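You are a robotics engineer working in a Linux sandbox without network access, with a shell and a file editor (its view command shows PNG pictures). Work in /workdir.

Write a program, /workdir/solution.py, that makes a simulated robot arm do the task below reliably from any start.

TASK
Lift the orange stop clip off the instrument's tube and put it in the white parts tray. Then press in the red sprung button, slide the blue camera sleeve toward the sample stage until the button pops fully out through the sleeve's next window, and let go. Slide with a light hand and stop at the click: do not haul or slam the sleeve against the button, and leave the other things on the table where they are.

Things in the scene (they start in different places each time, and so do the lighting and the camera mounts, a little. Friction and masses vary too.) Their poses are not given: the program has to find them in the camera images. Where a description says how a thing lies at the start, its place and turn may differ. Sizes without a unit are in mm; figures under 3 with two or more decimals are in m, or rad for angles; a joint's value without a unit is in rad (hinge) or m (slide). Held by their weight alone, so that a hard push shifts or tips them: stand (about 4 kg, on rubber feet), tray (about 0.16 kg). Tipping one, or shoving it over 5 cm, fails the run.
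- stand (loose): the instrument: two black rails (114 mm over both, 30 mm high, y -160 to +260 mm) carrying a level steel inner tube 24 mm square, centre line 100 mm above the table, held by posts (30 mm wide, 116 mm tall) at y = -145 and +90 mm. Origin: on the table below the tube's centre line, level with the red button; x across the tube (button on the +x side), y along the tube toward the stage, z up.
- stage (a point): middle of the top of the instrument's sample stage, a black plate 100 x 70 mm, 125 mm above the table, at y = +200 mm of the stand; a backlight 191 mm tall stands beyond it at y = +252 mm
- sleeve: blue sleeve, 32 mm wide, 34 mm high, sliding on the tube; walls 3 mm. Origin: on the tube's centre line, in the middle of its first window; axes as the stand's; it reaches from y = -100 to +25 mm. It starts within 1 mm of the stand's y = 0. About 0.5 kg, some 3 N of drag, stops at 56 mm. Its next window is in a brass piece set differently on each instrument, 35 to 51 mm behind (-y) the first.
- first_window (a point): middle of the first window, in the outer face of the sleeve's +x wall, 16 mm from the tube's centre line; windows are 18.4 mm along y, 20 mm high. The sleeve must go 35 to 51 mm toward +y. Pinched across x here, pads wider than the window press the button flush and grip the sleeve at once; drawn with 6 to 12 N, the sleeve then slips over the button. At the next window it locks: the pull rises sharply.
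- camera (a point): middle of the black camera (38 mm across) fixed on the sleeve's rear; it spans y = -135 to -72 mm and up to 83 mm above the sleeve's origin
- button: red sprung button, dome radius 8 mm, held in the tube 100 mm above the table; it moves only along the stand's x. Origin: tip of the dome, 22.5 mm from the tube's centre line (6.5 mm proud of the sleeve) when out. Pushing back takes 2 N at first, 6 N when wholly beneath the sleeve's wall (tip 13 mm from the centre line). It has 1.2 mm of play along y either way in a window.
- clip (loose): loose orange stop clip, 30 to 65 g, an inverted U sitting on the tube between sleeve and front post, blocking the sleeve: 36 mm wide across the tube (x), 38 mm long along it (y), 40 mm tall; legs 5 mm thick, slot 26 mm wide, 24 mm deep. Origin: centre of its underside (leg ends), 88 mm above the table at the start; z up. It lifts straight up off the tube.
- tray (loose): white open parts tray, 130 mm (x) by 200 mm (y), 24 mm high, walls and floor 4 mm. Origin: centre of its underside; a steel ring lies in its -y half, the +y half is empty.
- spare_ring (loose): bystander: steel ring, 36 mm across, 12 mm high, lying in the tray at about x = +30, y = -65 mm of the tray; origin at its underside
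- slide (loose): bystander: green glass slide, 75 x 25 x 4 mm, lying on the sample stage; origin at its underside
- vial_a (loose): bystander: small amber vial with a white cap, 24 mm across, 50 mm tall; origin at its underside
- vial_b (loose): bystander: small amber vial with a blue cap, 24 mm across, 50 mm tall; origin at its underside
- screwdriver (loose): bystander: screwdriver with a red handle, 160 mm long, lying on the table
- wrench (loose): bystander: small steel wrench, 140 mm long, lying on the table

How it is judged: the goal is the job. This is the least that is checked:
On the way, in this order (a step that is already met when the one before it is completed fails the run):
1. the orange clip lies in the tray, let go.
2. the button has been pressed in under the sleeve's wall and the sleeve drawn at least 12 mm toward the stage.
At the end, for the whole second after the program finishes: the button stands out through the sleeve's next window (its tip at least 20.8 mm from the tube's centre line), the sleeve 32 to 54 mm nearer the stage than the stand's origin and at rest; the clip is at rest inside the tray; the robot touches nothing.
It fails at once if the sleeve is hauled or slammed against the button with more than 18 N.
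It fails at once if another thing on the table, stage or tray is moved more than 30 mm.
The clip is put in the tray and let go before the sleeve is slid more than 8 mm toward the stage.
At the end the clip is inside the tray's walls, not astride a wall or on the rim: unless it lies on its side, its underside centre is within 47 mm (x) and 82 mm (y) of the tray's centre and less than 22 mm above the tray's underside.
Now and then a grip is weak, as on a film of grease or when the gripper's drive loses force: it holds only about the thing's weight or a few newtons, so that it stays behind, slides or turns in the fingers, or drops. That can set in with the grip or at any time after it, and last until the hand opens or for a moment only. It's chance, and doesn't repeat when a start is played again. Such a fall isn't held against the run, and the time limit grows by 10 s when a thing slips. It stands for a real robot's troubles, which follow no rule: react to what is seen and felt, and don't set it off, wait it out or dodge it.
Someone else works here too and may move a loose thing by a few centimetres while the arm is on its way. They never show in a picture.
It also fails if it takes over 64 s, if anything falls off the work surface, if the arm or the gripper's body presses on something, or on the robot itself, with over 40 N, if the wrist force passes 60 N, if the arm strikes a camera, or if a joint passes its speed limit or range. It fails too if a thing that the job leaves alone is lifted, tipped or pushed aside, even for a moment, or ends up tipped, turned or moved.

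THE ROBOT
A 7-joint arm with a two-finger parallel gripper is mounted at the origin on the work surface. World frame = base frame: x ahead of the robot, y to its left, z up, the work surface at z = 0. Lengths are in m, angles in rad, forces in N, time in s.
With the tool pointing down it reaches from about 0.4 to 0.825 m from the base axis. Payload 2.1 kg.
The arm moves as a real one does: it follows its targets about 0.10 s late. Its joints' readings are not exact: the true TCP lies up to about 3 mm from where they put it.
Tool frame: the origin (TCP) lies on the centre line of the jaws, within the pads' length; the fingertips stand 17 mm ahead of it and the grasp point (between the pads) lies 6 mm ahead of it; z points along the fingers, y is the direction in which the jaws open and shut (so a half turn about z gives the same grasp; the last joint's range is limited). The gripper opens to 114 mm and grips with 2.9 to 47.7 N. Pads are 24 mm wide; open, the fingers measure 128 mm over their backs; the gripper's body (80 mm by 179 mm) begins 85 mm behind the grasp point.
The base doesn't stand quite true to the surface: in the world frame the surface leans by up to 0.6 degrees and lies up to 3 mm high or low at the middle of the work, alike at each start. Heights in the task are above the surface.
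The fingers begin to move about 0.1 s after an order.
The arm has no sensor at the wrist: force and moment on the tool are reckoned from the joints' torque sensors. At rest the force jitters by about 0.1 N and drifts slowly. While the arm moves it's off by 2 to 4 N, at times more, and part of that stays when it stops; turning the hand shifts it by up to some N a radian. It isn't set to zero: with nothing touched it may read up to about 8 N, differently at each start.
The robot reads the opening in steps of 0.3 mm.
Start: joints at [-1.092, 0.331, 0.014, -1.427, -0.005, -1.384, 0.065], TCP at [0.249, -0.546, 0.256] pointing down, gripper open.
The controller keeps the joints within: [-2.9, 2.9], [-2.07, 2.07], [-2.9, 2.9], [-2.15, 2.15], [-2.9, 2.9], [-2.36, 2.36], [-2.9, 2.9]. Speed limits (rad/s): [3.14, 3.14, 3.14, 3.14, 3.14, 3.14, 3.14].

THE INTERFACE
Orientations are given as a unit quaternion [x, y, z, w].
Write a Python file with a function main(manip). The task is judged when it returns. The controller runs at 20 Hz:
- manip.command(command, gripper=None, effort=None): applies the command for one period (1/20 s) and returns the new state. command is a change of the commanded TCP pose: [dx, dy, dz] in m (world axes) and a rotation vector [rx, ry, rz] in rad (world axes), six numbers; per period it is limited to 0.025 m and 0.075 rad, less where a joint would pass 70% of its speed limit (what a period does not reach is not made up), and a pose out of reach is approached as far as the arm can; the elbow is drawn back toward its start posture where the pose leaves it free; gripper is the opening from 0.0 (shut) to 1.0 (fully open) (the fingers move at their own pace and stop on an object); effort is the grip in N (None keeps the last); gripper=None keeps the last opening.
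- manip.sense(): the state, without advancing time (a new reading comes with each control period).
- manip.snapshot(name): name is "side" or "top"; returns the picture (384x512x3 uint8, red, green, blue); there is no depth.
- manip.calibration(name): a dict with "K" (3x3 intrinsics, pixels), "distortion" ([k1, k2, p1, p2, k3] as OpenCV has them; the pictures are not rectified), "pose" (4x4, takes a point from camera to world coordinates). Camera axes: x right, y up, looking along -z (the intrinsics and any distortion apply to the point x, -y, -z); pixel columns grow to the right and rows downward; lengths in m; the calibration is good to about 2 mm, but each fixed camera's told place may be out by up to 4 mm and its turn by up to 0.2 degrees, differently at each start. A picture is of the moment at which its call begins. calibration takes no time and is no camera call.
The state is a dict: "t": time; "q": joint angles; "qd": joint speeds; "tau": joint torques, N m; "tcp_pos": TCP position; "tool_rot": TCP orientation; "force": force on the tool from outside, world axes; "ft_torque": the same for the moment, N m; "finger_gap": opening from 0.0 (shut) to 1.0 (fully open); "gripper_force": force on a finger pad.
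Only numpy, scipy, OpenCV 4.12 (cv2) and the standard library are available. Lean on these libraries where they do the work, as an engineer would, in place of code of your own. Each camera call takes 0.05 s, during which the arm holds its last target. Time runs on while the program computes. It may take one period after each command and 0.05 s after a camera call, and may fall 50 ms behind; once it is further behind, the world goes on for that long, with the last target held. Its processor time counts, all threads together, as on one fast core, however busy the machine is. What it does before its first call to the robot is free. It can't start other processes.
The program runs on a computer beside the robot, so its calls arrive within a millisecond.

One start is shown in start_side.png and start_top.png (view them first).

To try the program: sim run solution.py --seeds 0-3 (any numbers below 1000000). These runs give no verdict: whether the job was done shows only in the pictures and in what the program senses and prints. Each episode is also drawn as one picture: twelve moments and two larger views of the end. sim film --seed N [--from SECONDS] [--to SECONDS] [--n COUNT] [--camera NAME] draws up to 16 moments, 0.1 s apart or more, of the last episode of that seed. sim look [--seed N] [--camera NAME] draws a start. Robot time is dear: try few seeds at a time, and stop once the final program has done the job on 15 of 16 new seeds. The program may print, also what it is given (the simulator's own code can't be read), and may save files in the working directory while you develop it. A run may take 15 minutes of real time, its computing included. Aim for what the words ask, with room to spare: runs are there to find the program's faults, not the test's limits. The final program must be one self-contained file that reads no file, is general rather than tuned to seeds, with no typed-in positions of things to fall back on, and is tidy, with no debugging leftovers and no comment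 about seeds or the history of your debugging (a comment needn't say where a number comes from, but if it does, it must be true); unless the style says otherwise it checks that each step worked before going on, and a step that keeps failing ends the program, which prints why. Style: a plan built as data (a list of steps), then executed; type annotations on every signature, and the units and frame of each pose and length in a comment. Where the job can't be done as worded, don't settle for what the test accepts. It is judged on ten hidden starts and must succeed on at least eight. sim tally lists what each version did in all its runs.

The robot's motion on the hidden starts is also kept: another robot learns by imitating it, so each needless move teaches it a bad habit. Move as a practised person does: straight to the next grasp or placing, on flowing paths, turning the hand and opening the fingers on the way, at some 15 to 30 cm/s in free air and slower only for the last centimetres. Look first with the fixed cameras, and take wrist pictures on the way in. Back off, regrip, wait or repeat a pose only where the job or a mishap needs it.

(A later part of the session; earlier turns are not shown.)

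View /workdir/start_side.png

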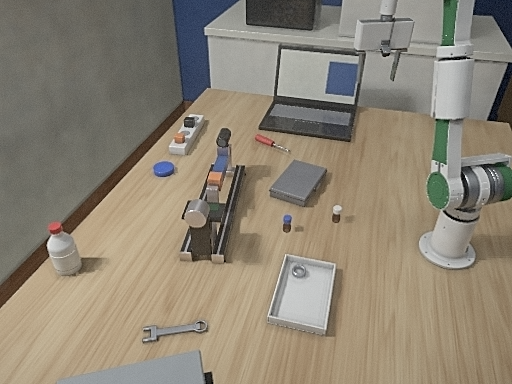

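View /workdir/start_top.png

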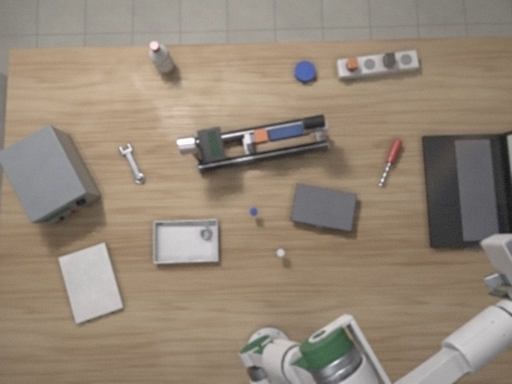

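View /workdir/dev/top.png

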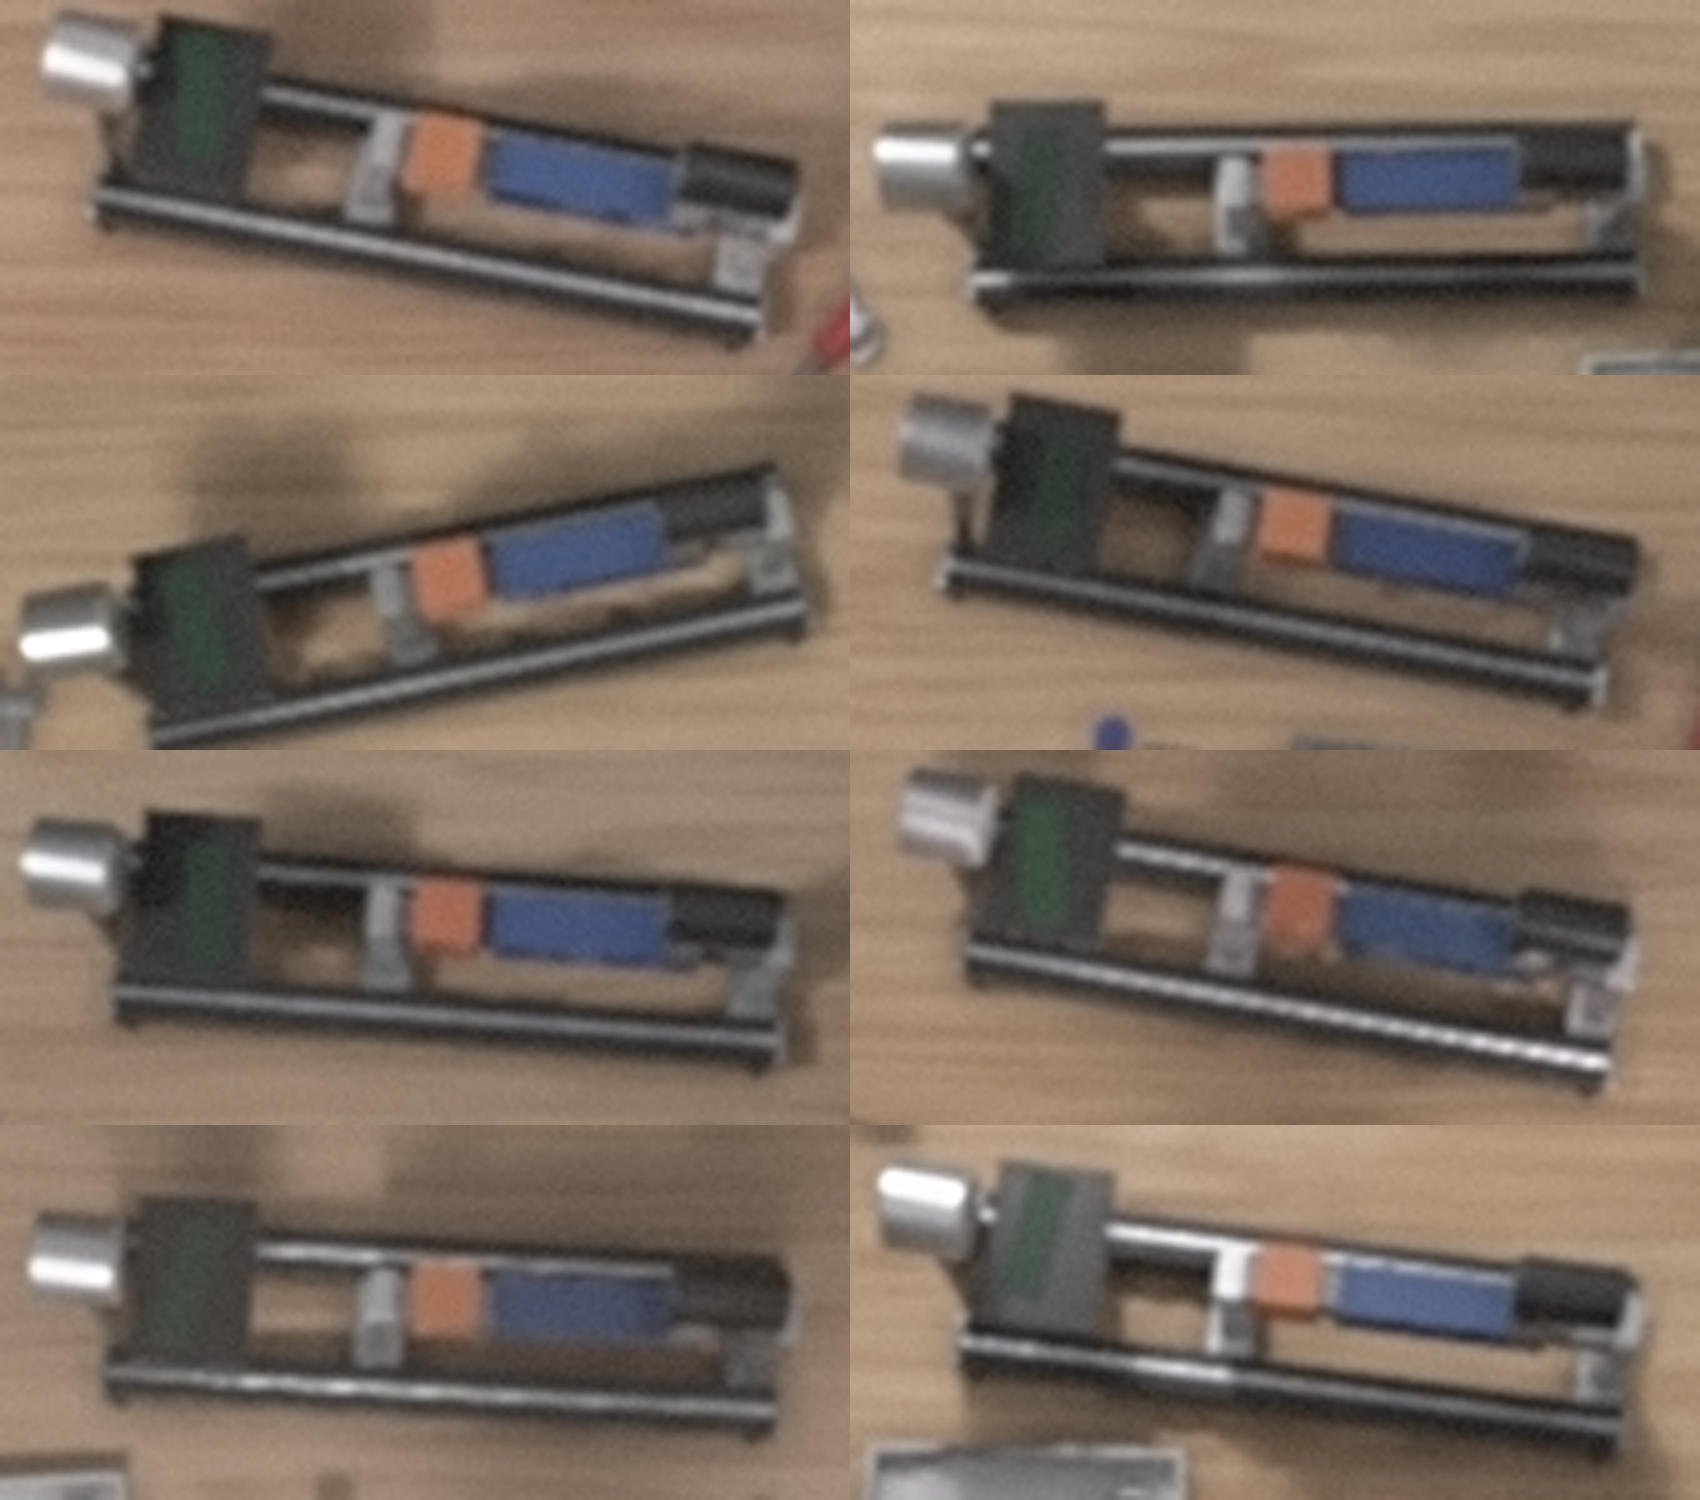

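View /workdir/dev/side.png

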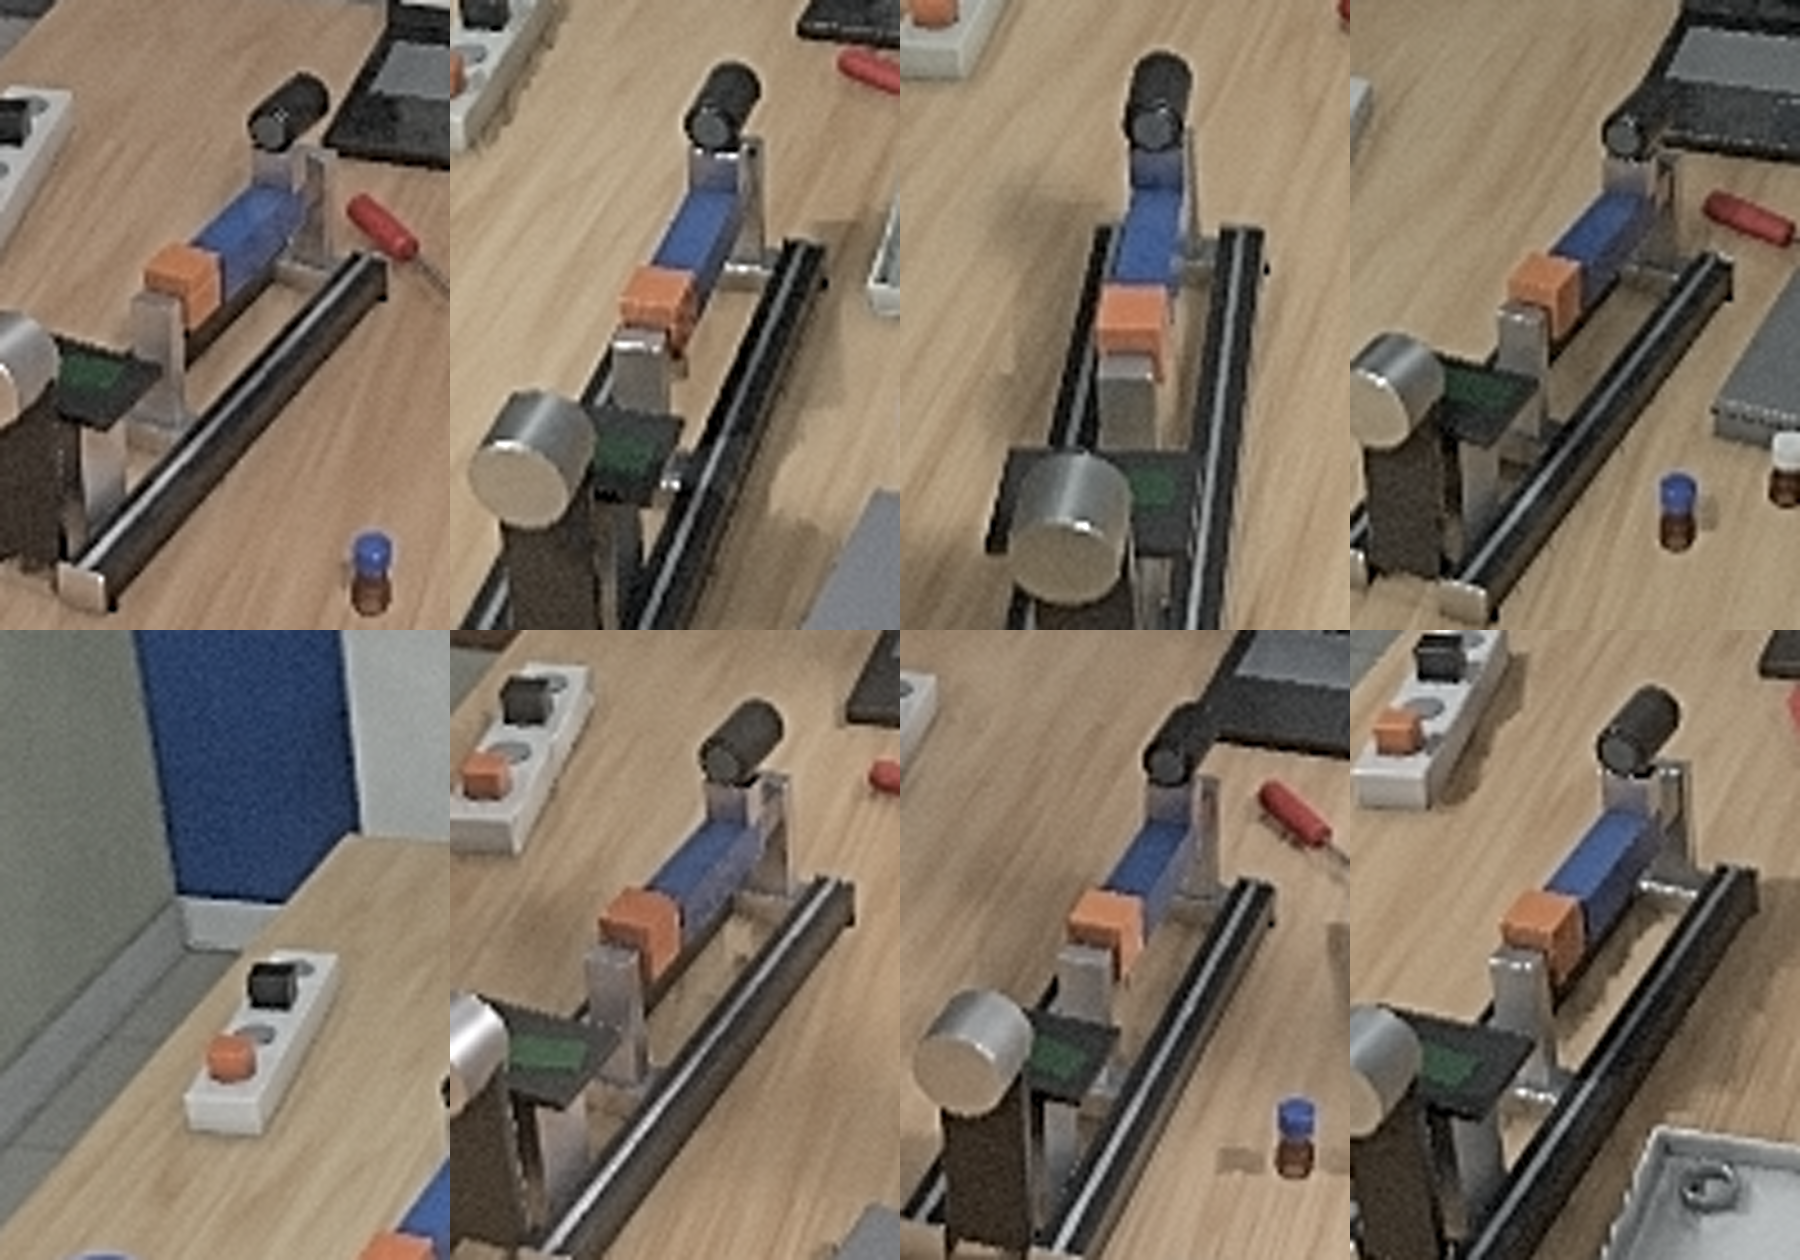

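```bash
cd /workdir; cat > dev/geo.py <<'E'
import pickle,cv2,numpy as np,glob
def proj(c,P):
    T=c['pose'];q=(P-T[:3,3])@T[:3,:3]; x=q[...,0]/-q[...,2]; y=q[...,1]/q[...,2]
    f=1+c['distortion'][0]*(x*x+y*y);K=c['K']
    return np.stack([K[0,0]*x*f+K[0,2],K[1,1]*y*f+K[1,2]],-1)
def back(c,uv,z):
    p=cv2.undistortPoints(np.asarray(uv,float).reshape(-1,1,2),c['K'],c['distortion']).reshape(-1,2)
    d=np.c_[p[:,0],-p[:,1],-np.ones(len(p))]@c['pose'][:3,:3].T;o=c['pose'][:3,3]
    return o+d*((z-o[2])/d[:,2])[:,None]
if __name__=='__main__':
  out=[]
  for f in sorted(glob.glob('dev/cap_*.pkl')):
    d=pickle.load(open(f,'rb'));c=d['topc'];im=d['top'][0].astype(np.float32)+8
    b=np.log(im[...,2]/im[...,0])>0.25;o=np.log(im[...,0]/im[...,1])>0.38
    b[:100]=0;o[:100]=0;o[:,345:]=0;o[:,:180]=0
    def big(m):
        n,l,s,ce=cv2.connectedComponentsWithStats(m.astype(np.uint8));k=1+np.argmax(s[1:,4]);return np.argwhere(l==k)[:,::-1]
    B=big(b);O=big(o)
    P=back(c,B,.110)[:,:2];m=P.mean(0);v=np.linalg.svd(P-m)[2][0];v*=np.sign(v[1])
    co=back(c,O,.118)[:,:2].mean(0);ex=np.array([v[1],-v[0]])
    org=m+v*(((P-m)@v).max()-.025)
    print(org.round(3),np.degrees(np.arctan2(-v[0],v[1])).round(1),((co-org)@ex).round(4),((co-org)@v).round(4),len(B),len(O),
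      np.median(im[O[:,1],O[:,0]],0)-8,np.median(im[B[:,1],B[:,0]],0)-8,np.median(im[280:300,200:260].reshape(-1,3),0)-8)
    row=[]
    for z in (.03,.117):
        Y,X=np.meshgrid(np.arange(.3,-.2,-.0006),np.arange(.09,-.09,-.0006))
        W=np.dstack([org[0]+X*ex[0]+Y*v[0],org[1]+X*ex[1]+Y*v[1],X*0+z])
        r=cv2.remap(d['top'][0][...,::-1].copy(),proj(c,W).astype(np.float32),None,cv2.INTER_CUBIC)
        for x in ((-.057,.057,0) if z<.1 else (-.016,.016)): r[int((.09-x)/.0006),::4]=(0,255,0)
        for y in ((-.16,.26) if z<.1 else (.025,0,-.072,.09,.165,.235)): r[::4,int((.3-y)/.0006)]=(0,255,0)
        row.append(r)
    out.append(np.hstack(row))
  cv2.imwrite('dev/rect.png',np.vstack(out[:5]))
E
python3 dev/geo.py
```

View /workdir/dev/rect.png

```text
[ 0.643 -0.163] -10.6 -0.001 0.0567 409 37 [179. 119.  90.] [ 76.  90. 122.] [189. 160. 137.]
[0.599 0.001] 2.5 -0.0001 0.0542 348 29 [171. 113.  88.] [ 69.  81. 113.] [165. 142. 119.]
[0.594 0.099] 10.2 -0.002 0.0542 352 67 [178. 116.  90.] [ 73.   86.  117.5] [174. 146. 120.]
[ 0.597 -0.158] -9.7 0.0007 0.0576 338 29 [169. 112.  85.] [61. 70. 98.] [155. 129. 106.]
[ 0.631 -0.006] -5.2 -0.0033 0.0546 381 94 [164. 105.  85.] [ 70.  82. 115.] [160. 139. 118.]
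[ 0.665 -0.08 ] -10.5 -0.0023 0.0558 316 67 [149.  96.  78.] [ 66.  77. 101.] [180. 152. 126.]
Traceback (most recent call last):
  File "/workdir/dev/geo.py", line 18, in <module>
    B=big(b);O=big(o)
               ~~~^^^
  File "/workdir/dev/geo.py", line 17, in big
    n,l,s,ce=cv2.connectedComponentsWithStats(m.astype(np.uint8));k=1+np.argmax(s[1:,4]);return np.argwhere(l==k)[:,::-1]
                                                                      ~~~~~~~~~^^^^^^^^^
ValueError: attempt to get argmax of an empty sequence
```

```text
The path /workdir/dev/rect.png does not exist. Please provide a valid path.
```

```bash
cd /workdir; sed -i 's/>0.38/>0.30/; s/>0.25;/>0.18;/' dev/geo.py; python3 dev/geo.py; cat > dev/feat.py <<'E'
import pickle,cv2,numpy as np,glob
rows=[]
for f in sorted(glob.glob('dev/cap_*.pkl'))[::2]+['dev/cap_5.pkl']:
    d=pickle.load(open(f,'rb'));r=[]
    for n in ('top','side'):
        im=d[n][0].astype(np.float32)[40:340,100:420];L=np.log(cv2.GaussianBlur(im,(0,0),.7)+10)
        a=L[...,0]-L[...,1];b=L[...,2]-L[...,0]
        r+= [np.clip((a-np.median(a))*600+100,0,255),np.clip((b-np.median(b))*300+50,0,255)]
    rows.append(np.hstack(r))
cv2.imwrite('dev/feat.png',np.vstack(rows).astype(np.uint8))
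E
python3 dev/feat.py
```

View /workdir/dev/rect.png

View /workdir/dev/feat.png

```text
[ 0.644 -0.162] -10.7 0.0001 0.0549 460 171 [175. 119.  92.] [ 76.  90. 121.] [189. 160. 137.]
[0.599 0.001] 3.2 -0.0032 0.0536 388 131 [167. 114.  91.] [ 69.  81. 111.] [165. 142. 119.]
[0.594 0.1  ] 10.3 -0.0031 0.0522 407 151 [173. 116.  92.] [ 73.  86. 116.] [174. 146. 120.]
[ 0.598 -0.157] -9.3 -0.0041 0.0558 384 148 [165. 113.  88.] [61. 70. 98.] [155. 129. 106.]
[ 0.632 -0.003] -5.5 -0.0011 0.0504 441 198 [154.5 104.   85. ] [ 70.  82. 113.] [160. 139. 118.]
[ 0.666 -0.079] -10.5 -0.0005 0.0539 387 173 [145.  96.  79.] [ 66.  77. 100.] [180. 152. 126.]
[ 0.589 -0.107] -1.6 -0.0008 0.0589 315 95 [163. 114.  91.] [73. 78. 99.] [168. 141. 119.]
[ 0.652 -0.029] -5.4 -0.0052 0.0568 376 103 [188. 134. 109.] [ 88. 101. 133.] [168. 145. 121.]
```

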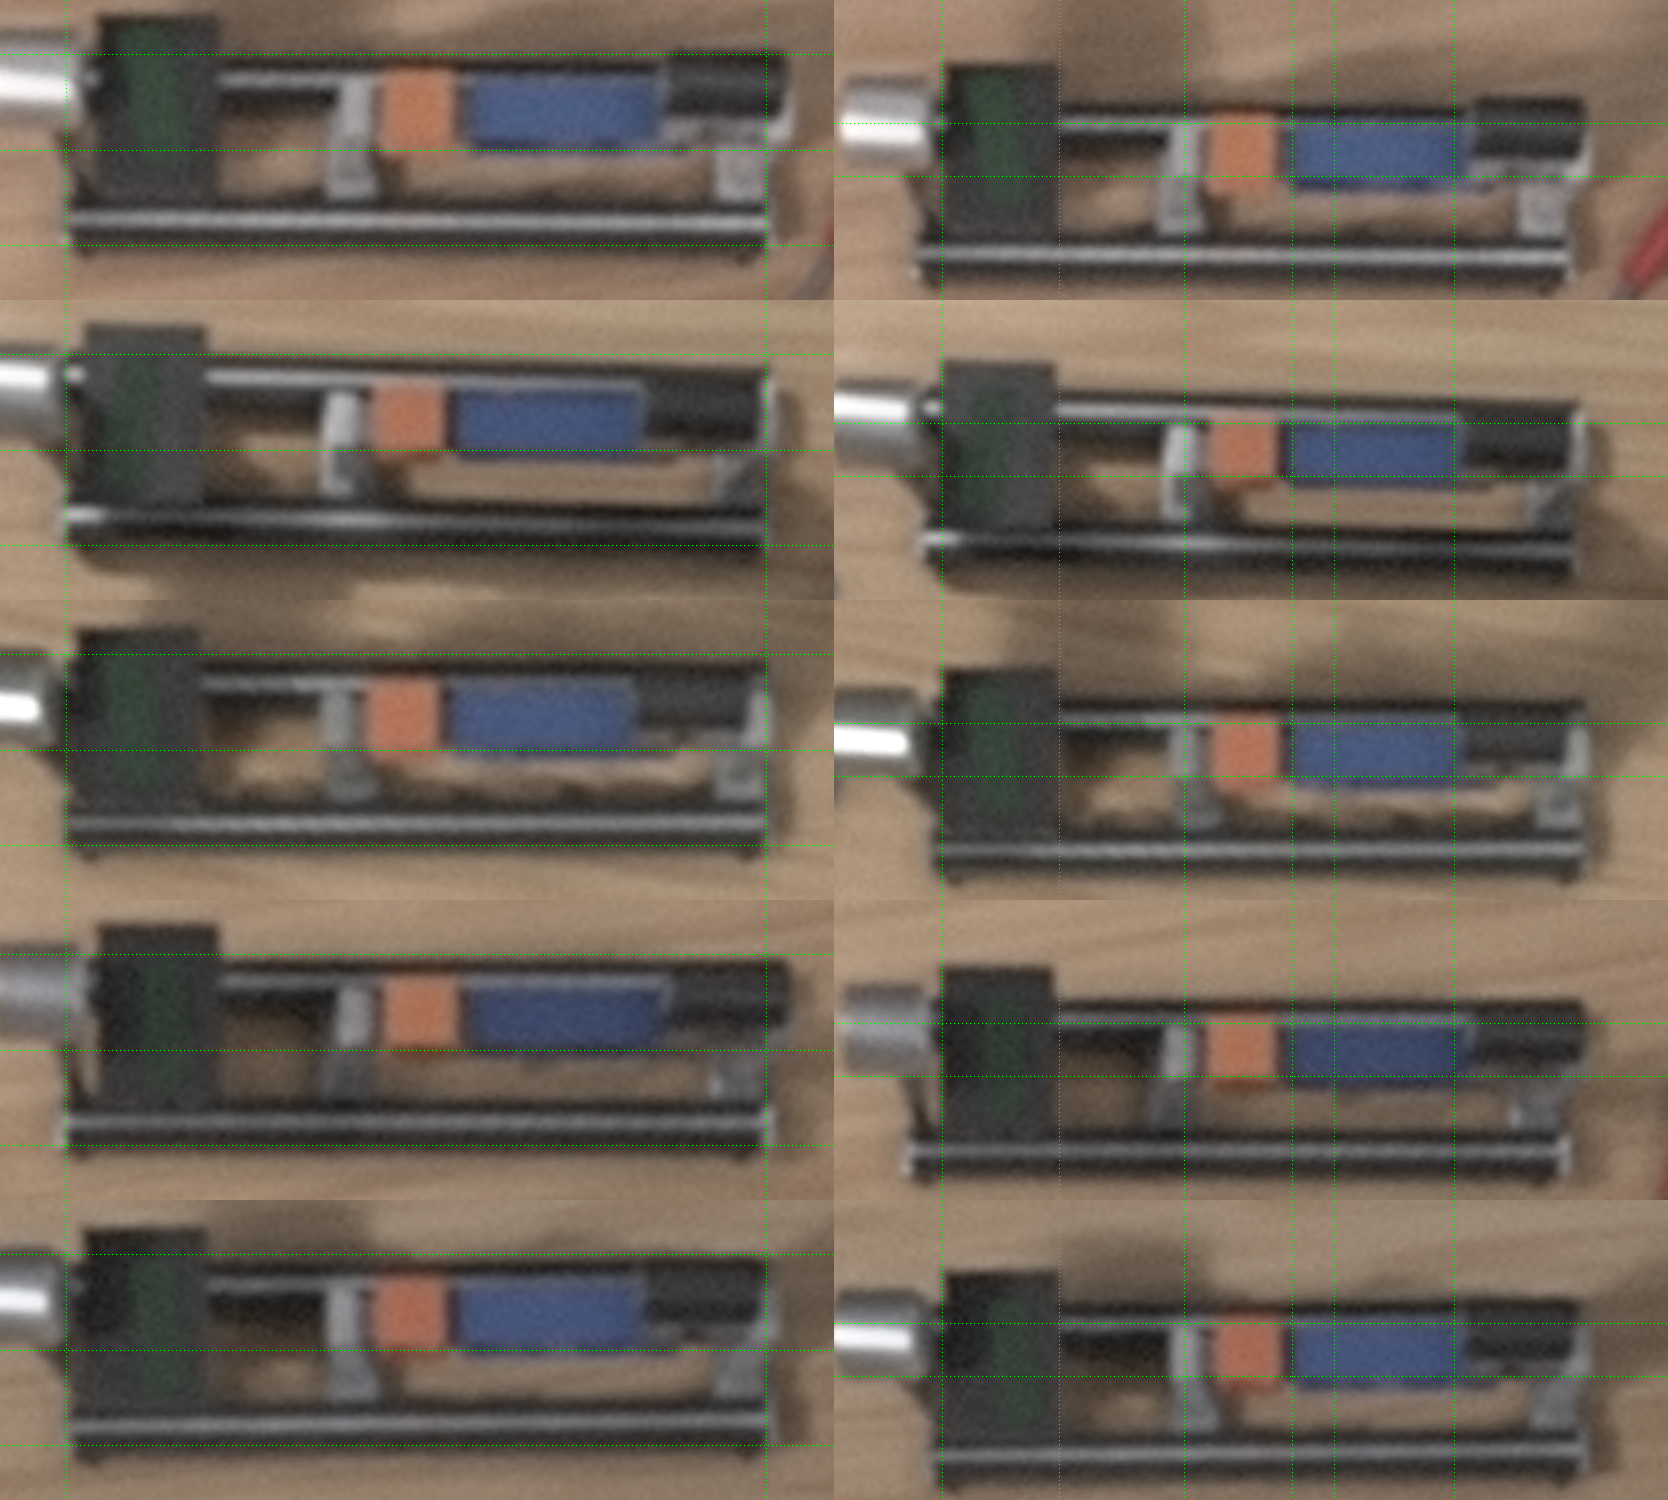

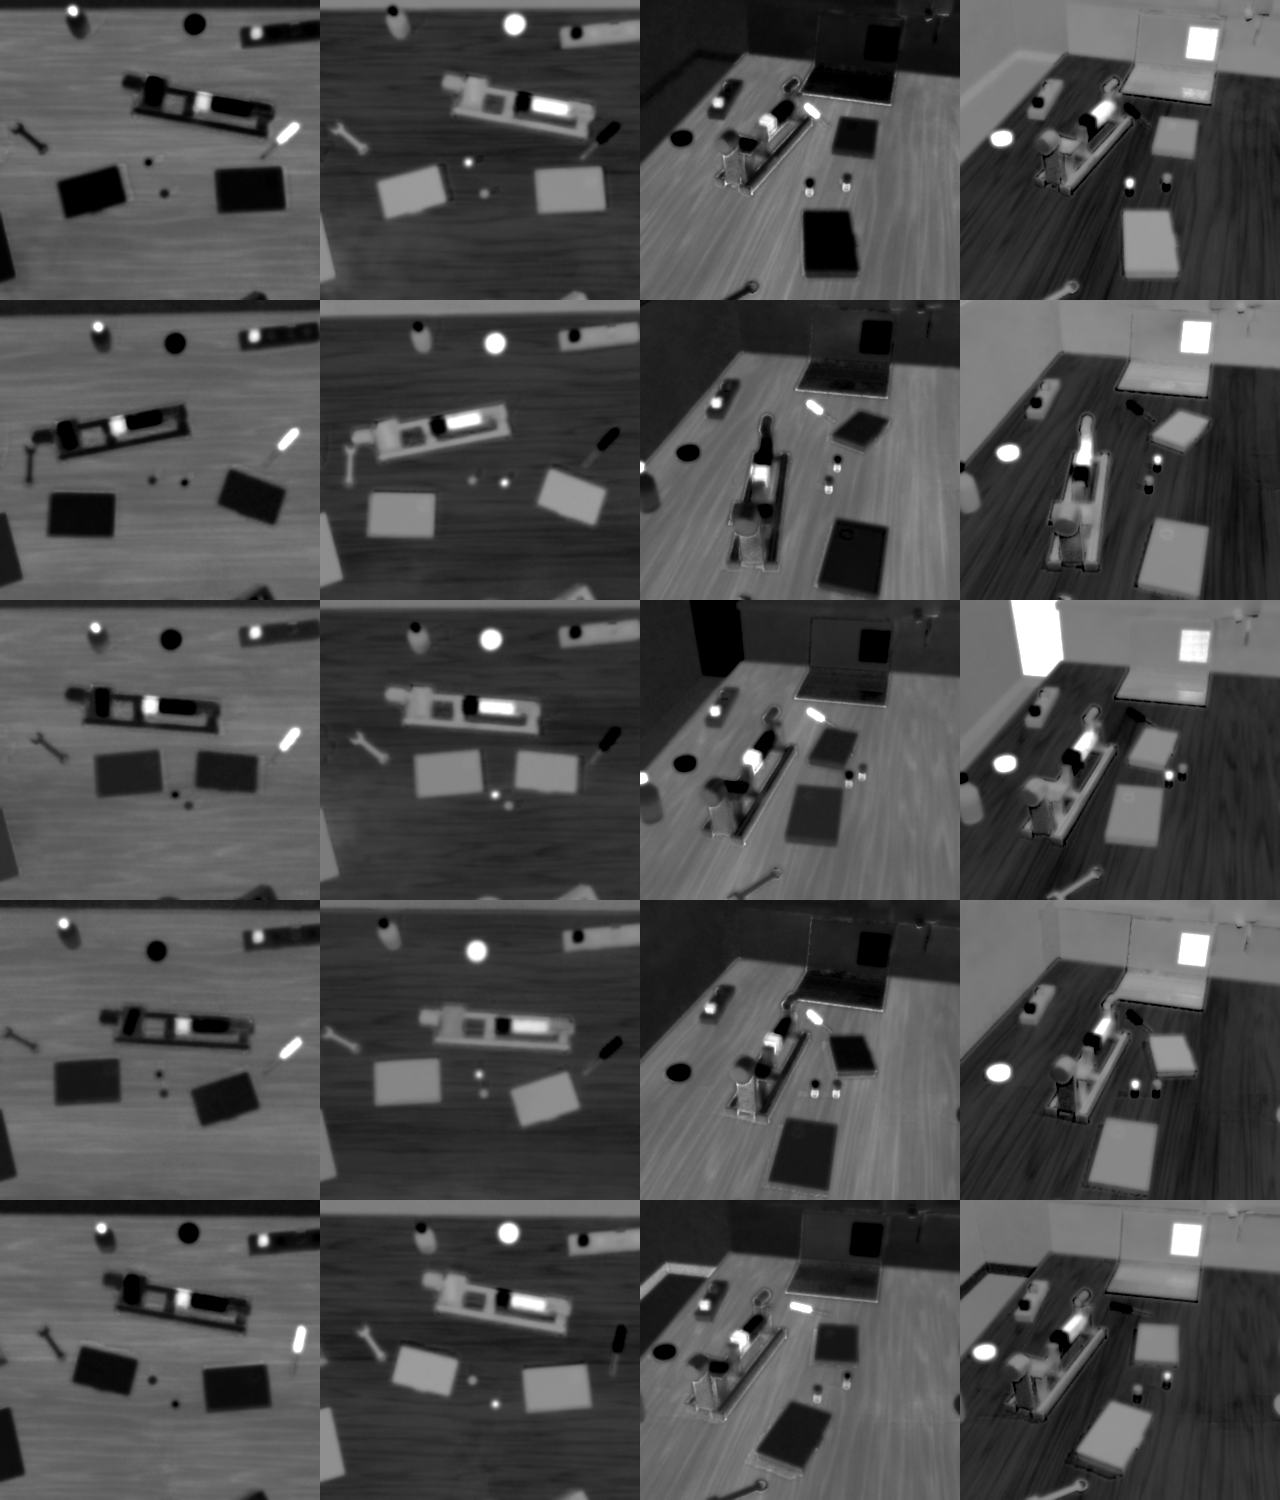

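```bash
cd /workdir; cat > dev/per.py <<'E'
from __future__ import annotations
from dataclasses import dataclass
import cv2, numpy as np
from numpy.typing import ArrayLike
Array=np.ndarray
LIGHT, COOL, RED = 0,1,2
STEP=(-1.,0.,1.); RIDGE=(-.5,1.,-.5)

def place(pose, points):
    c,s=np.cos(pose[2]),np.sin(pose[2])
    return np.asarray(points,float)@np.array([[c,s,0],[-s,c,0],[0,0,1]])+[pose[0],pose[1],0]
def shifted(pose,d):
    return np.append(place(pose,[d[0],d[1],0])[:2],pose[2]+d[2])

class View:
    def __init__(self,image,cal):
        self.K,self.dist=np.asarray(cal['K']),np.asarray(cal['distortion'])
        T=np.asarray(cal['pose']); self.eye=T[:3,3]; self.axes=T[:3,:3]*[1,-1,-1]
        r,g,b=cv2.split(cv2.GaussianBlur(image.astype(np.float32),(0,0),.7)+10)
        light=(r+g+b); cool=cv2.log(b/r); red=cv2.log(r/g)
        mid=np.s_[128:320:4,128:384:4]
        self.maps=[light/np.median(light[mid]),cool-np.median(cool[mid]),red-np.median(red[mid])]
    def pixels(self,P):
        q=(P-self.eye)@self.axes; xy=q[...,:2]/q[...,2:]
        r2=(xy**2).sum(-1,keepdims=True)
        return xy*(1+self.dist[0]*r2+self.dist[1]*r2**2)*np.diag(self.K)[:2]+self.K[:2,2]
    def rays(self,uv):
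        xy=cv2.undistortPoints(np.asarray(uv,float).reshape(-1,1,2),self.K,self.dist).reshape(-1,2)
        return np.c_[xy,np.ones(len(xy))]@self.axes.T
    def on_level(self,uv,z):
        d=self.rays(uv); return self.eye+d*((z-self.eye[2])/d[:,2:])
    def sample(self,ch,uv):
        return cv2.remap(self.maps[ch],np.asarray(uv,np.float32),None,cv2.INTER_LINEAR,borderMode=cv2.BORDER_REPLICATE)

@dataclass(frozen=True)
class Edge:
    start:tuple; end:tuple; normal:tuple; channel:int; taps:tuple; contrast:float; span:float=.005
    def points(self):
        n=max(3,round(np.linalg.norm(np.subtract(self.end,self.start))/.010))
        return np.linspace(self.start,self.end,n)

def response(view,edge,pose,moves):
    """moves (M,3) -> (M,N)"""
    P=edge.points(); out=0
    c,s=np.cos(moves[:,2:]),np.sin(moves[:,2:])
    dx=moves[:,:1]+(c-1)*P[:,0]-s*P[:,1]; dy=moves[:,1:2]+s*P[:,0]+(c-1)*P[:,1]
    uv=view.pixels(place(pose,P))
    jx,jy=((view.pixels(place(pose,P+d))-view.pixels(place(pose,P-d)))/.02 for d in .01*np.eye(3)[:2])
    at=uv+dx[...,None]*jx+dy[...,None]*jy
    across=(edge.normal[0]*jx+edge.normal[1]*jy)*edge.span
    return sum(w*view.sample(edge.channel,at+k*across) for k,w in zip((-1,0,1),edge.taps) if w)/edge.contrast

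def search(view,edges,pose,reach,turn):
    xy=np.arange(-reach,reach+1e-6,.006); 
    moves=np.stack(np.meshgrid(xy,xy,np.arange(-turn,turn+1e-6,.04)),-1).reshape(-1,3)
    score=sum(np.clip(response(view,e,pose,moves),-.3,1).sum(1) for e in edges)
    return shifted(pose,moves[np.argmax(score)])

def refine(view,edges,pose,dbg=None):
    for reach in (.008,.005,.004):
        offs=np.linspace(-reach,reach,17); rows=[];gaps=[];seen=[]
        for e in edges:
            r=response(view,e,pose,np.outer(offs,[*e.normal,0])); k=r.argmax(0); P=e.points()
            rows.append(np.c_[np.tile(e.normal,(len(P),1)),P[:,0]*e.normal[1]-P[:,1]*e.normal[0]])
            gaps.append(offs[k]); seen.append((r.max(0)>.5)&(k>0)&(k<16))
        if dbg is not None and reach==.004: dbg.append([(np.median(g[s])*1e3 if s.any() else np.nan,s.mean()) for g,s in zip(gaps,seen)])
        A,b,ok=np.vstack(rows),np.concatenate(gaps),np.concatenate(seen)
        d=np.zeros(3)
        for _ in range(4):
            w=ok/(1+((b-A@d)/(reach/3))**2)
            d=np.linalg.solve(A.T@(A*w[:,None])+np.diag([.1,.1,.001]),A.T@(w*b))
        pose=shifted(pose,d)
    return pose,float(np.mean(ok&(abs(b-A@d)<.0025)))

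STAND=[Edge((-.042,-.15,.03),(-.042,.25,.03),(1,0),LIGHT,RIDGE,.12,.009),
 Edge((.042,.105,.03),(.042,.15,.03),(1,0),LIGHT,RIDGE,.12,.009),
 Edge((.057,-.05,.03),(.057,.14,.03),(1,0),LIGHT,STEP,.2),
 Edge((.05,.172,.125),(.05,.228,.125),(1,0),LIGHT,STEP,.2),
 Edge((-.045,.165,.125),(.045,.165,.125),(0,-1),LIGHT,STEP,.2),
 Edge((-.045,.235,.125),(.045,.235,.125),(0,1),LIGHT,STEP,.2),
 Edge((-.054,-.16,.03),(-.03,-.16,.03),(0,-1),LIGHT,STEP,.2),
 Edge((-.012,.025,.117),(.012,.025,.117),(0,-1),COOL,STEP,.25),
 Edge((.016,-.06,.117),(.016,.02,.117),(-1,0),COOL,STEP,.2),
 Edge((-.016,-.06,.083),(-.016,.02,.083),(1,0),COOL,STEP,.2),
 Edge((-.012,-.075,.117),(.012,-.075,.117),(0,1),COOL,STEP,.2),
]
def tray_edges(view,pose):
    out=[]
    for n,half,along in (((1,0),.065,.09),((-1,0),.065,.09),((0,1),.1,.055),((0,-1),.1,.055)):
        mid=np.array([n[0]*half,n[1]*half,0.]);t=np.array([-n[1],n[0],0.])*along
        m=place(pose,mid)
        mid[2]=0 if (view.eye-m)@(m-place(pose,[0,0,0]))>0 else .024
        out.append(Edge(tuple(mid-t),tuple(mid+t),(-n[0],-n[1]),COOL,STEP,.12,.006))
    return out
def blobs(mask,lo,hi):
    n,l,s,c=cv2.connectedComponentsWithStats(mask.astype(np.uint8))
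    out=[]
    for k in range(1,n):
        x,y,w,h,a=s[k]
        if lo<=a<=hi: out.append(np.argwhere(l[y:y+h,x:x+w]==k)[:,::-1]+[x,y])
    return out
def find_stand(view):
    fits=[]
    for b in blobs(view.maps[COOL]>.48,150,900):
        P=view.on_level(b,.11)[:,:2];m=P.mean(0);_,sv,ax=np.linalg.svd(P-m,full_matrices=False)
        if sv[0]<1.6*sv[1]: continue
        for v in (ax[0],-ax[0]):
            g=np.append(m+.025*v,np.arctan2(-v[0],v[1]))
            fits.append(refine(view,STAND,search(view,STAND,g,.018,.12)))
    return max(fits,key=lambda f:f[1])
def find_tray(view):
    fits=[]
    m=((view.maps[COOL]>.15)&(view.maps[LIGHT]>.85)).astype(np.uint8)
    m=cv2.morphologyEx(m,cv2.MORPH_OPEN,np.ones((5,5)))
    for b in blobs(m,800,5000):
        c,(w,h),a=cv2.minAreaRect(view.on_level(b,.012)[:,:2].astype(np.float32))
        g=np.array([*c,np.radians(a)+(np.pi/2 if w>h else 0)])
        e=tray_edges(view,g); p,q=refine(view,e,search(view,e,g,.03,.12))
        X,Y=np.meshgrid(np.linspace(-.045,.045,7),np.linspace(-.08,.08,9))
        fits.append((p,q,np.median(view.sample(LIGHT,view.pixels(place(p,np.dstack([X,Y,X*0+.004]))))),(w,h)))
    return fits
if __name__=='__main__':
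    import pickle,glob,time
    np.set_printoptions(precision=4,suppress=True,linewidth=200)
    D={'top':[],'side':[]}
    for f in sorted(glob.glob('dev/cap_*.pkl')):
        d=pickle.load(open(f,'rb'));t=time.process_time();V={n:View(d[n][0],d[n+'c']) for n in D};t1=time.process_time()
        p,q=find_stand(V['top']);t2=time.process_time()
        p,q=refine(V['top'],STAND,p,D['top'])
        ps,qs=refine(V['side'],STAND,search(V['side'],STAND,p,.06,.16),D['side']);t3=time.process_time()
        print(p,round(q,2),(ps-p)*[1e3,1e3,57.3],round(qs,2),'t',np.array([t1-t,t2-t1,t3-t2]))
        for p,q,l,wh in find_tray(V['top']):
            e=tray_edges(V['side'],p);ps,qs=refine(V['side'],e,search(V['side'],e,p,.06,.16))
            print('    tray',p,round(q,2),round(l,2),np.array(wh),(ps-p)*[1e3,1e3,57.3],round(qs,2))
    for n in D: a=np.array(D[n]);print(n);print(a[...,0].round(1));print(a[...,1].mean(0))
E
python3 dev/per.py
```

```text
[ 0.6434 -0.163  -0.1922] 0.76 [-6.0067  4.9162 -0.0148] 0.53 t [0.0274 0.0438 0.0681]
    tray [ 1.1023 -0.2619  3.0178] 0.0 0.84 [0.3369 0.076 ] [-49.2579 -23.9381   5.0294] 0.31
    tray [ 0.8774 -0.4197  0.1033] 0.34 0.87 [0.0705 0.2705] [62.1457  0.206   0.4954] 0.38
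    tray [ 0.401  -0.2608  0.0309] 0.6 1.29 [0.1351 0.2089] [-5.9715  1.6419  0.5992] 0.9
    tray [0.3971 0.2279 0.1628] 0.38 0.86 [0.1183 0.1632] [ -4.021  -10.8976   2.9184] 0.38
    tray [0.217  0.5566 1.8639] 0.5 1.48 [0.2166 0.1559] [-25.453   23.5805  -7.7162] 0.19
    tray [ 0.0272 -0.6533  3.1687] 0.14 1.07 [0.2048 0.156 ] [-30.9746  29.9734  -8.4163] 0.29
    tray [ 0.0052 -0.0184  3.2803] 0.1 0.98 [0.1583 0.0772] [ -7.6684 -17.5752 -14.2878] 0.24
[0.5967 0.0034 0.0347] 0.77 [ 0.1379 -8.0417 -0.0993] 0.6 t [0.0072 0.0301 0.0562]
    tray [0.6044 0.6985 2.0689] 0.5 1.02 [0.2568 0.1959] [-24.0444 -81.3749   0.    ] 0.0
    tray [ 0.4442 -0.2316  0.0564] 0.62 1.17 [0.1202 0.2058] [ 1.4144 -9.2692 -1.2985] 0.72
    tray [0.3981 0.1971 3.0518] 0.48 0.85 [0.1159 0.1145] [ -0.0257 -16.7714  -0.4377] 0.5
    tray [0.2248 0.5552 1.8662] 0.5 1.29 [0.2132 0.1539] [-38.9334 -36.9349  -6.876 ] 0.0
    tray [-0.0018 -0.6734  0.5927] 0.33 1.16 [0.1163 0.2899] [-43.5143 -27.1491  -9.6338] 0.07
    tray [-0.0163 -0.0308  2.629 ] 0.19 1.05 [0.2269 0.1394] [-1.7495 -6.1275  6.4328] 0.31
[0.5921 0.1015 0.1827] 0.72 [ 3.9672 -4.8973 -0.2212] 0.61 t [0.0089 0.0324 0.0457]
    tray [ 0.8687 -0.4119  0.1002] 0.34 0.95 [0.0689 0.2684] [ -5.3103 -36.6279  11.4593] 0.26
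    tray [0.3249 0.2764 3.0929] 0.76 1.3 [0.2042 0.1329] [ 2.8464 -8.2669  1.301 ] 0.98
    tray [0.2074 0.5594 1.8699] 0.5 1.36 [0.2135 0.1539] [ 7.9313 15.0032 -6.876 ] 0.0
    tray [ 0.0072 -0.6659  0.5866] 0.33 1.09 [0.1245 0.2556] [-57.1125 -13.5193  -8.228 ] 0.1
    tray [-0.0097 -0.0257  2.9767] 0.12 1.02 [0.2135 0.0698] [  5.6972 -17.6916   2.082 ] 0.28
[ 0.597  -0.153  -0.1657] 0.79 [0.6738 2.1856 0.1647] 0.48 t [0.0056 0.0247 0.045 ]
    tray [ 1.101  -0.1832  1.4796] 0.05 0.86 [0.1174 0.1248] [ 4.5193 41.8466  6.3858] 0.19
    tray [ 0.3655  0.2262 -0.0053] 0.47 1.37 [0.1364 0.1875] [ 0.4744  5.0675 -0.4355] 0.98
    tray [0.228  0.559  1.8638] 0.5 1.32 [0.2148 0.155 ] [ 46.0534 -48.7759  -4.584 ] 0.0
    tray [ 0.2505 -0.7673  1.549 ] 0.12 1.02 [0.0893 0.1397] [-12.9116 -41.7288   2.292 ] 0.0
    tray [ 0.0125 -0.6872  0.593 ] 0.34 1.13 [0.13   0.3259] [-59.7134  40.9888 -10.6747] 0.1
    tray [-0.009  -0.0301  2.6801] 0.26 1.18 [0.1533 0.1343] [-5.0622  2.0853 -0.9734] 0.29
[ 0.6305 -0.0018 -0.0861] 0.67 [ 0.4762 -0.9131  0.0757] 0.58 t [0.007  0.0267 0.0582]
    tray [ 0.8712 -0.4201  0.093 ] 0.34 0.89 [0.0668 0.2705] [ -5.7592 -24.1002  11.0226] 0.21
    tray [0.6043 0.6974 2.0752] 0.5 0.89 [0.256  0.1907] [-72.4523  14.529   -9.815 ] 0.19
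    tray [0.4425 0.1218 0.0727] 0.79 1.36 [0.1328 0.2052] [ 0.336  -2.016   0.5919] 0.98
    tray [0.2276 0.545  1.8646] 0.5 1.45 [0.2116 0.1523] [-47.681  -8.156  -9.168] 0.0
    tray [-0.0024 -0.6724  0.58  ] 0.31 1.13 [0.1295 0.2948] [-50.1116  -3.7366  -6.7912] 0.09
    tray [-0.0067 -0.0281  2.9406] 0.12 1.2 [0.2194 0.1295] [ 3.636  -6.9019  2.7592] 0.31
[ 0.6655 -0.0771 -0.1694] 0.76 [0.2146 1.9635 0.2975] 0.46 t [0.0053 0.0252 0.0453]
    tray [ 0.8717 -0.4151  0.0966] 0.33 0.86 [0.0705 0.2675] [ 69.6375 -26.2329  -0.4077] 0.34
    tray [0.5299 0.6618 2.0715] 0.4 0.88 [0.2431 0.2076] [ -5.1813  65.8462 -10.5929] 0.22
    tray [ 0.4152 -0.2006  0.0928] 0.69 1.44 [0.1354 0.206 ] [-3.1683 -8.8999  2.1103] 0.47
    tray [0.2246 0.5592 1.8629] 0.5 1.37 [0.2143 0.1549] [17.195  67.8258 -6.876 ] 0.0
    tray [ 0.0138 -0.6589  0.5672] 0.34 1.31 [0.0984 0.2224] [-81.7112  20.9242  -8.8232] 0.07
[ 0.5888 -0.1015 -0.0462] 0.84 [ 0.86   -8.2595 -0.2827] 0.57 t [0.0063 0.0239 0.0456]
    tray [0.4287 0.2431 0.0689] 0.69 1.3 [0.1336 0.204 ] [-1.891  -1.1414 -0.3497] 0.66
    tray [0.2224 0.5561 1.8693] 0.5 1.26 [0.2105 0.1495] [48.083 27.35  -4.584] 0.0
    tray [ 0.2421 -0.7514  1.5855] 0.17 1.15 [0.0737 0.1432] [23.1162 60.346  -9.168 ] 0.0
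    tray [-0.0158 -0.6502 -0.0076] 0.07 0.99 [0.0986 0.1565] [-37.4723  52.743   -8.5757] 0.34
[ 0.6524 -0.0289 -0.1092] 0.65 [-0.5666 -1.5218  0.0714] 0.57 t [0.008  0.0283 0.0453]
    tray [0.6051 0.7009 2.0653] 0.47 0.88 [0.2706 0.1961] [-47.1167 -39.0387   4.584 ] 0.0
    tray [ 0.5064  0.1902 -0.0001] 0.76 1.33 [0.1191 0.2055] [3.0597 0.7031 0.9636] 0.78
    tray [0.2244 0.555  1.8697] 0.5 1.26 [0.2137 0.156 ] [46.4068 45.8663 -3.3074] 0.19
    tray [ 0.0507 -0.6379  0.0696] 0.05 1.22 [0.1404 0.1935] [-66.6572  60.3504   6.2154] 0.05
    tray [ 0.0029 -0.0347 -0.0596] 0.14 1.0 [0.1162 0.2027] [-5.172  -4.0167 -3.3751] 0.28
top
[[-0.5 -0.2  0.5 -0.8 -0.5 -0.5 -2.   nan  nan  2.5 -1.5]
 [ 0.   0.   0.5 -1.   0.5 -1.5 -0.5 -2.5 -1.2  nan -1. ]
 [ 0.  -0.8  0.5 -0.5  1.  -1.8 -1.5 -2.  -2.   2.8 -0.8]
 [ 0.  -0.2  0.  -0.2  0.5 -2.5 -0.5 -1.   1.   3.5  nan]
 [ 0.  -0.5  0.  -1.2  1.5  0.5 -1.  -1.   nan  3.  -1.8]
 [-0.5 -0.5  1.  -1.2  0.5 -1.5 -1.5 -0.8  nan  1.5 -1.5]
 [-0.5 -0.8  1.5 -0.2 -0.5  0.   1.  -3.5 -0.8  0.8 -2.3]
 [ 0.  -0.2  0.5 -1.5  0.   0.3 -1.2  nan  nan  nan -2.5]]
[1.     1.     0.9868 0.9792 0.4306 0.4167 0.625  0.7083 0.3906 0.4844 0.6667]
side
[[ 0.   nan -2.   nan -1.  -0.5 -0.3  0.5  2.  -3.   nan]
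 [ 0.   nan -1.   0.3  nan -0.5  0.5  1.5  1.   1.2 -1.5]
 [ 0.3  nan -1.5 -0.5  0.   1.5  3.5  nan -0.2 -1.5  nan]
 [ 0.  -0.5  0.   nan -1.   nan -1.5  2.5  3.  -1.   nan]
 [ 0.5 -2.5 -0.2  nan -2.  -3.   0.5  2.   1.5 -1.5  nan]
 [ 0.   nan  1.5  nan  0.   1.5  nan  nan  3.  -3.   nan]
 [ 0.   2.   0.   3.  -1.5  nan  0.   3.5  2.  -0.2 -0.5]
 [ 0.  -2.  -0.5  2.5 -1.  -3.5  1.5  2.   2.  -1.5  0. ]]
[1.     0.1875 0.3618 0.2917 0.4722 0.0833 0.625  0.2917 0.75   0.5    0.2917]
```

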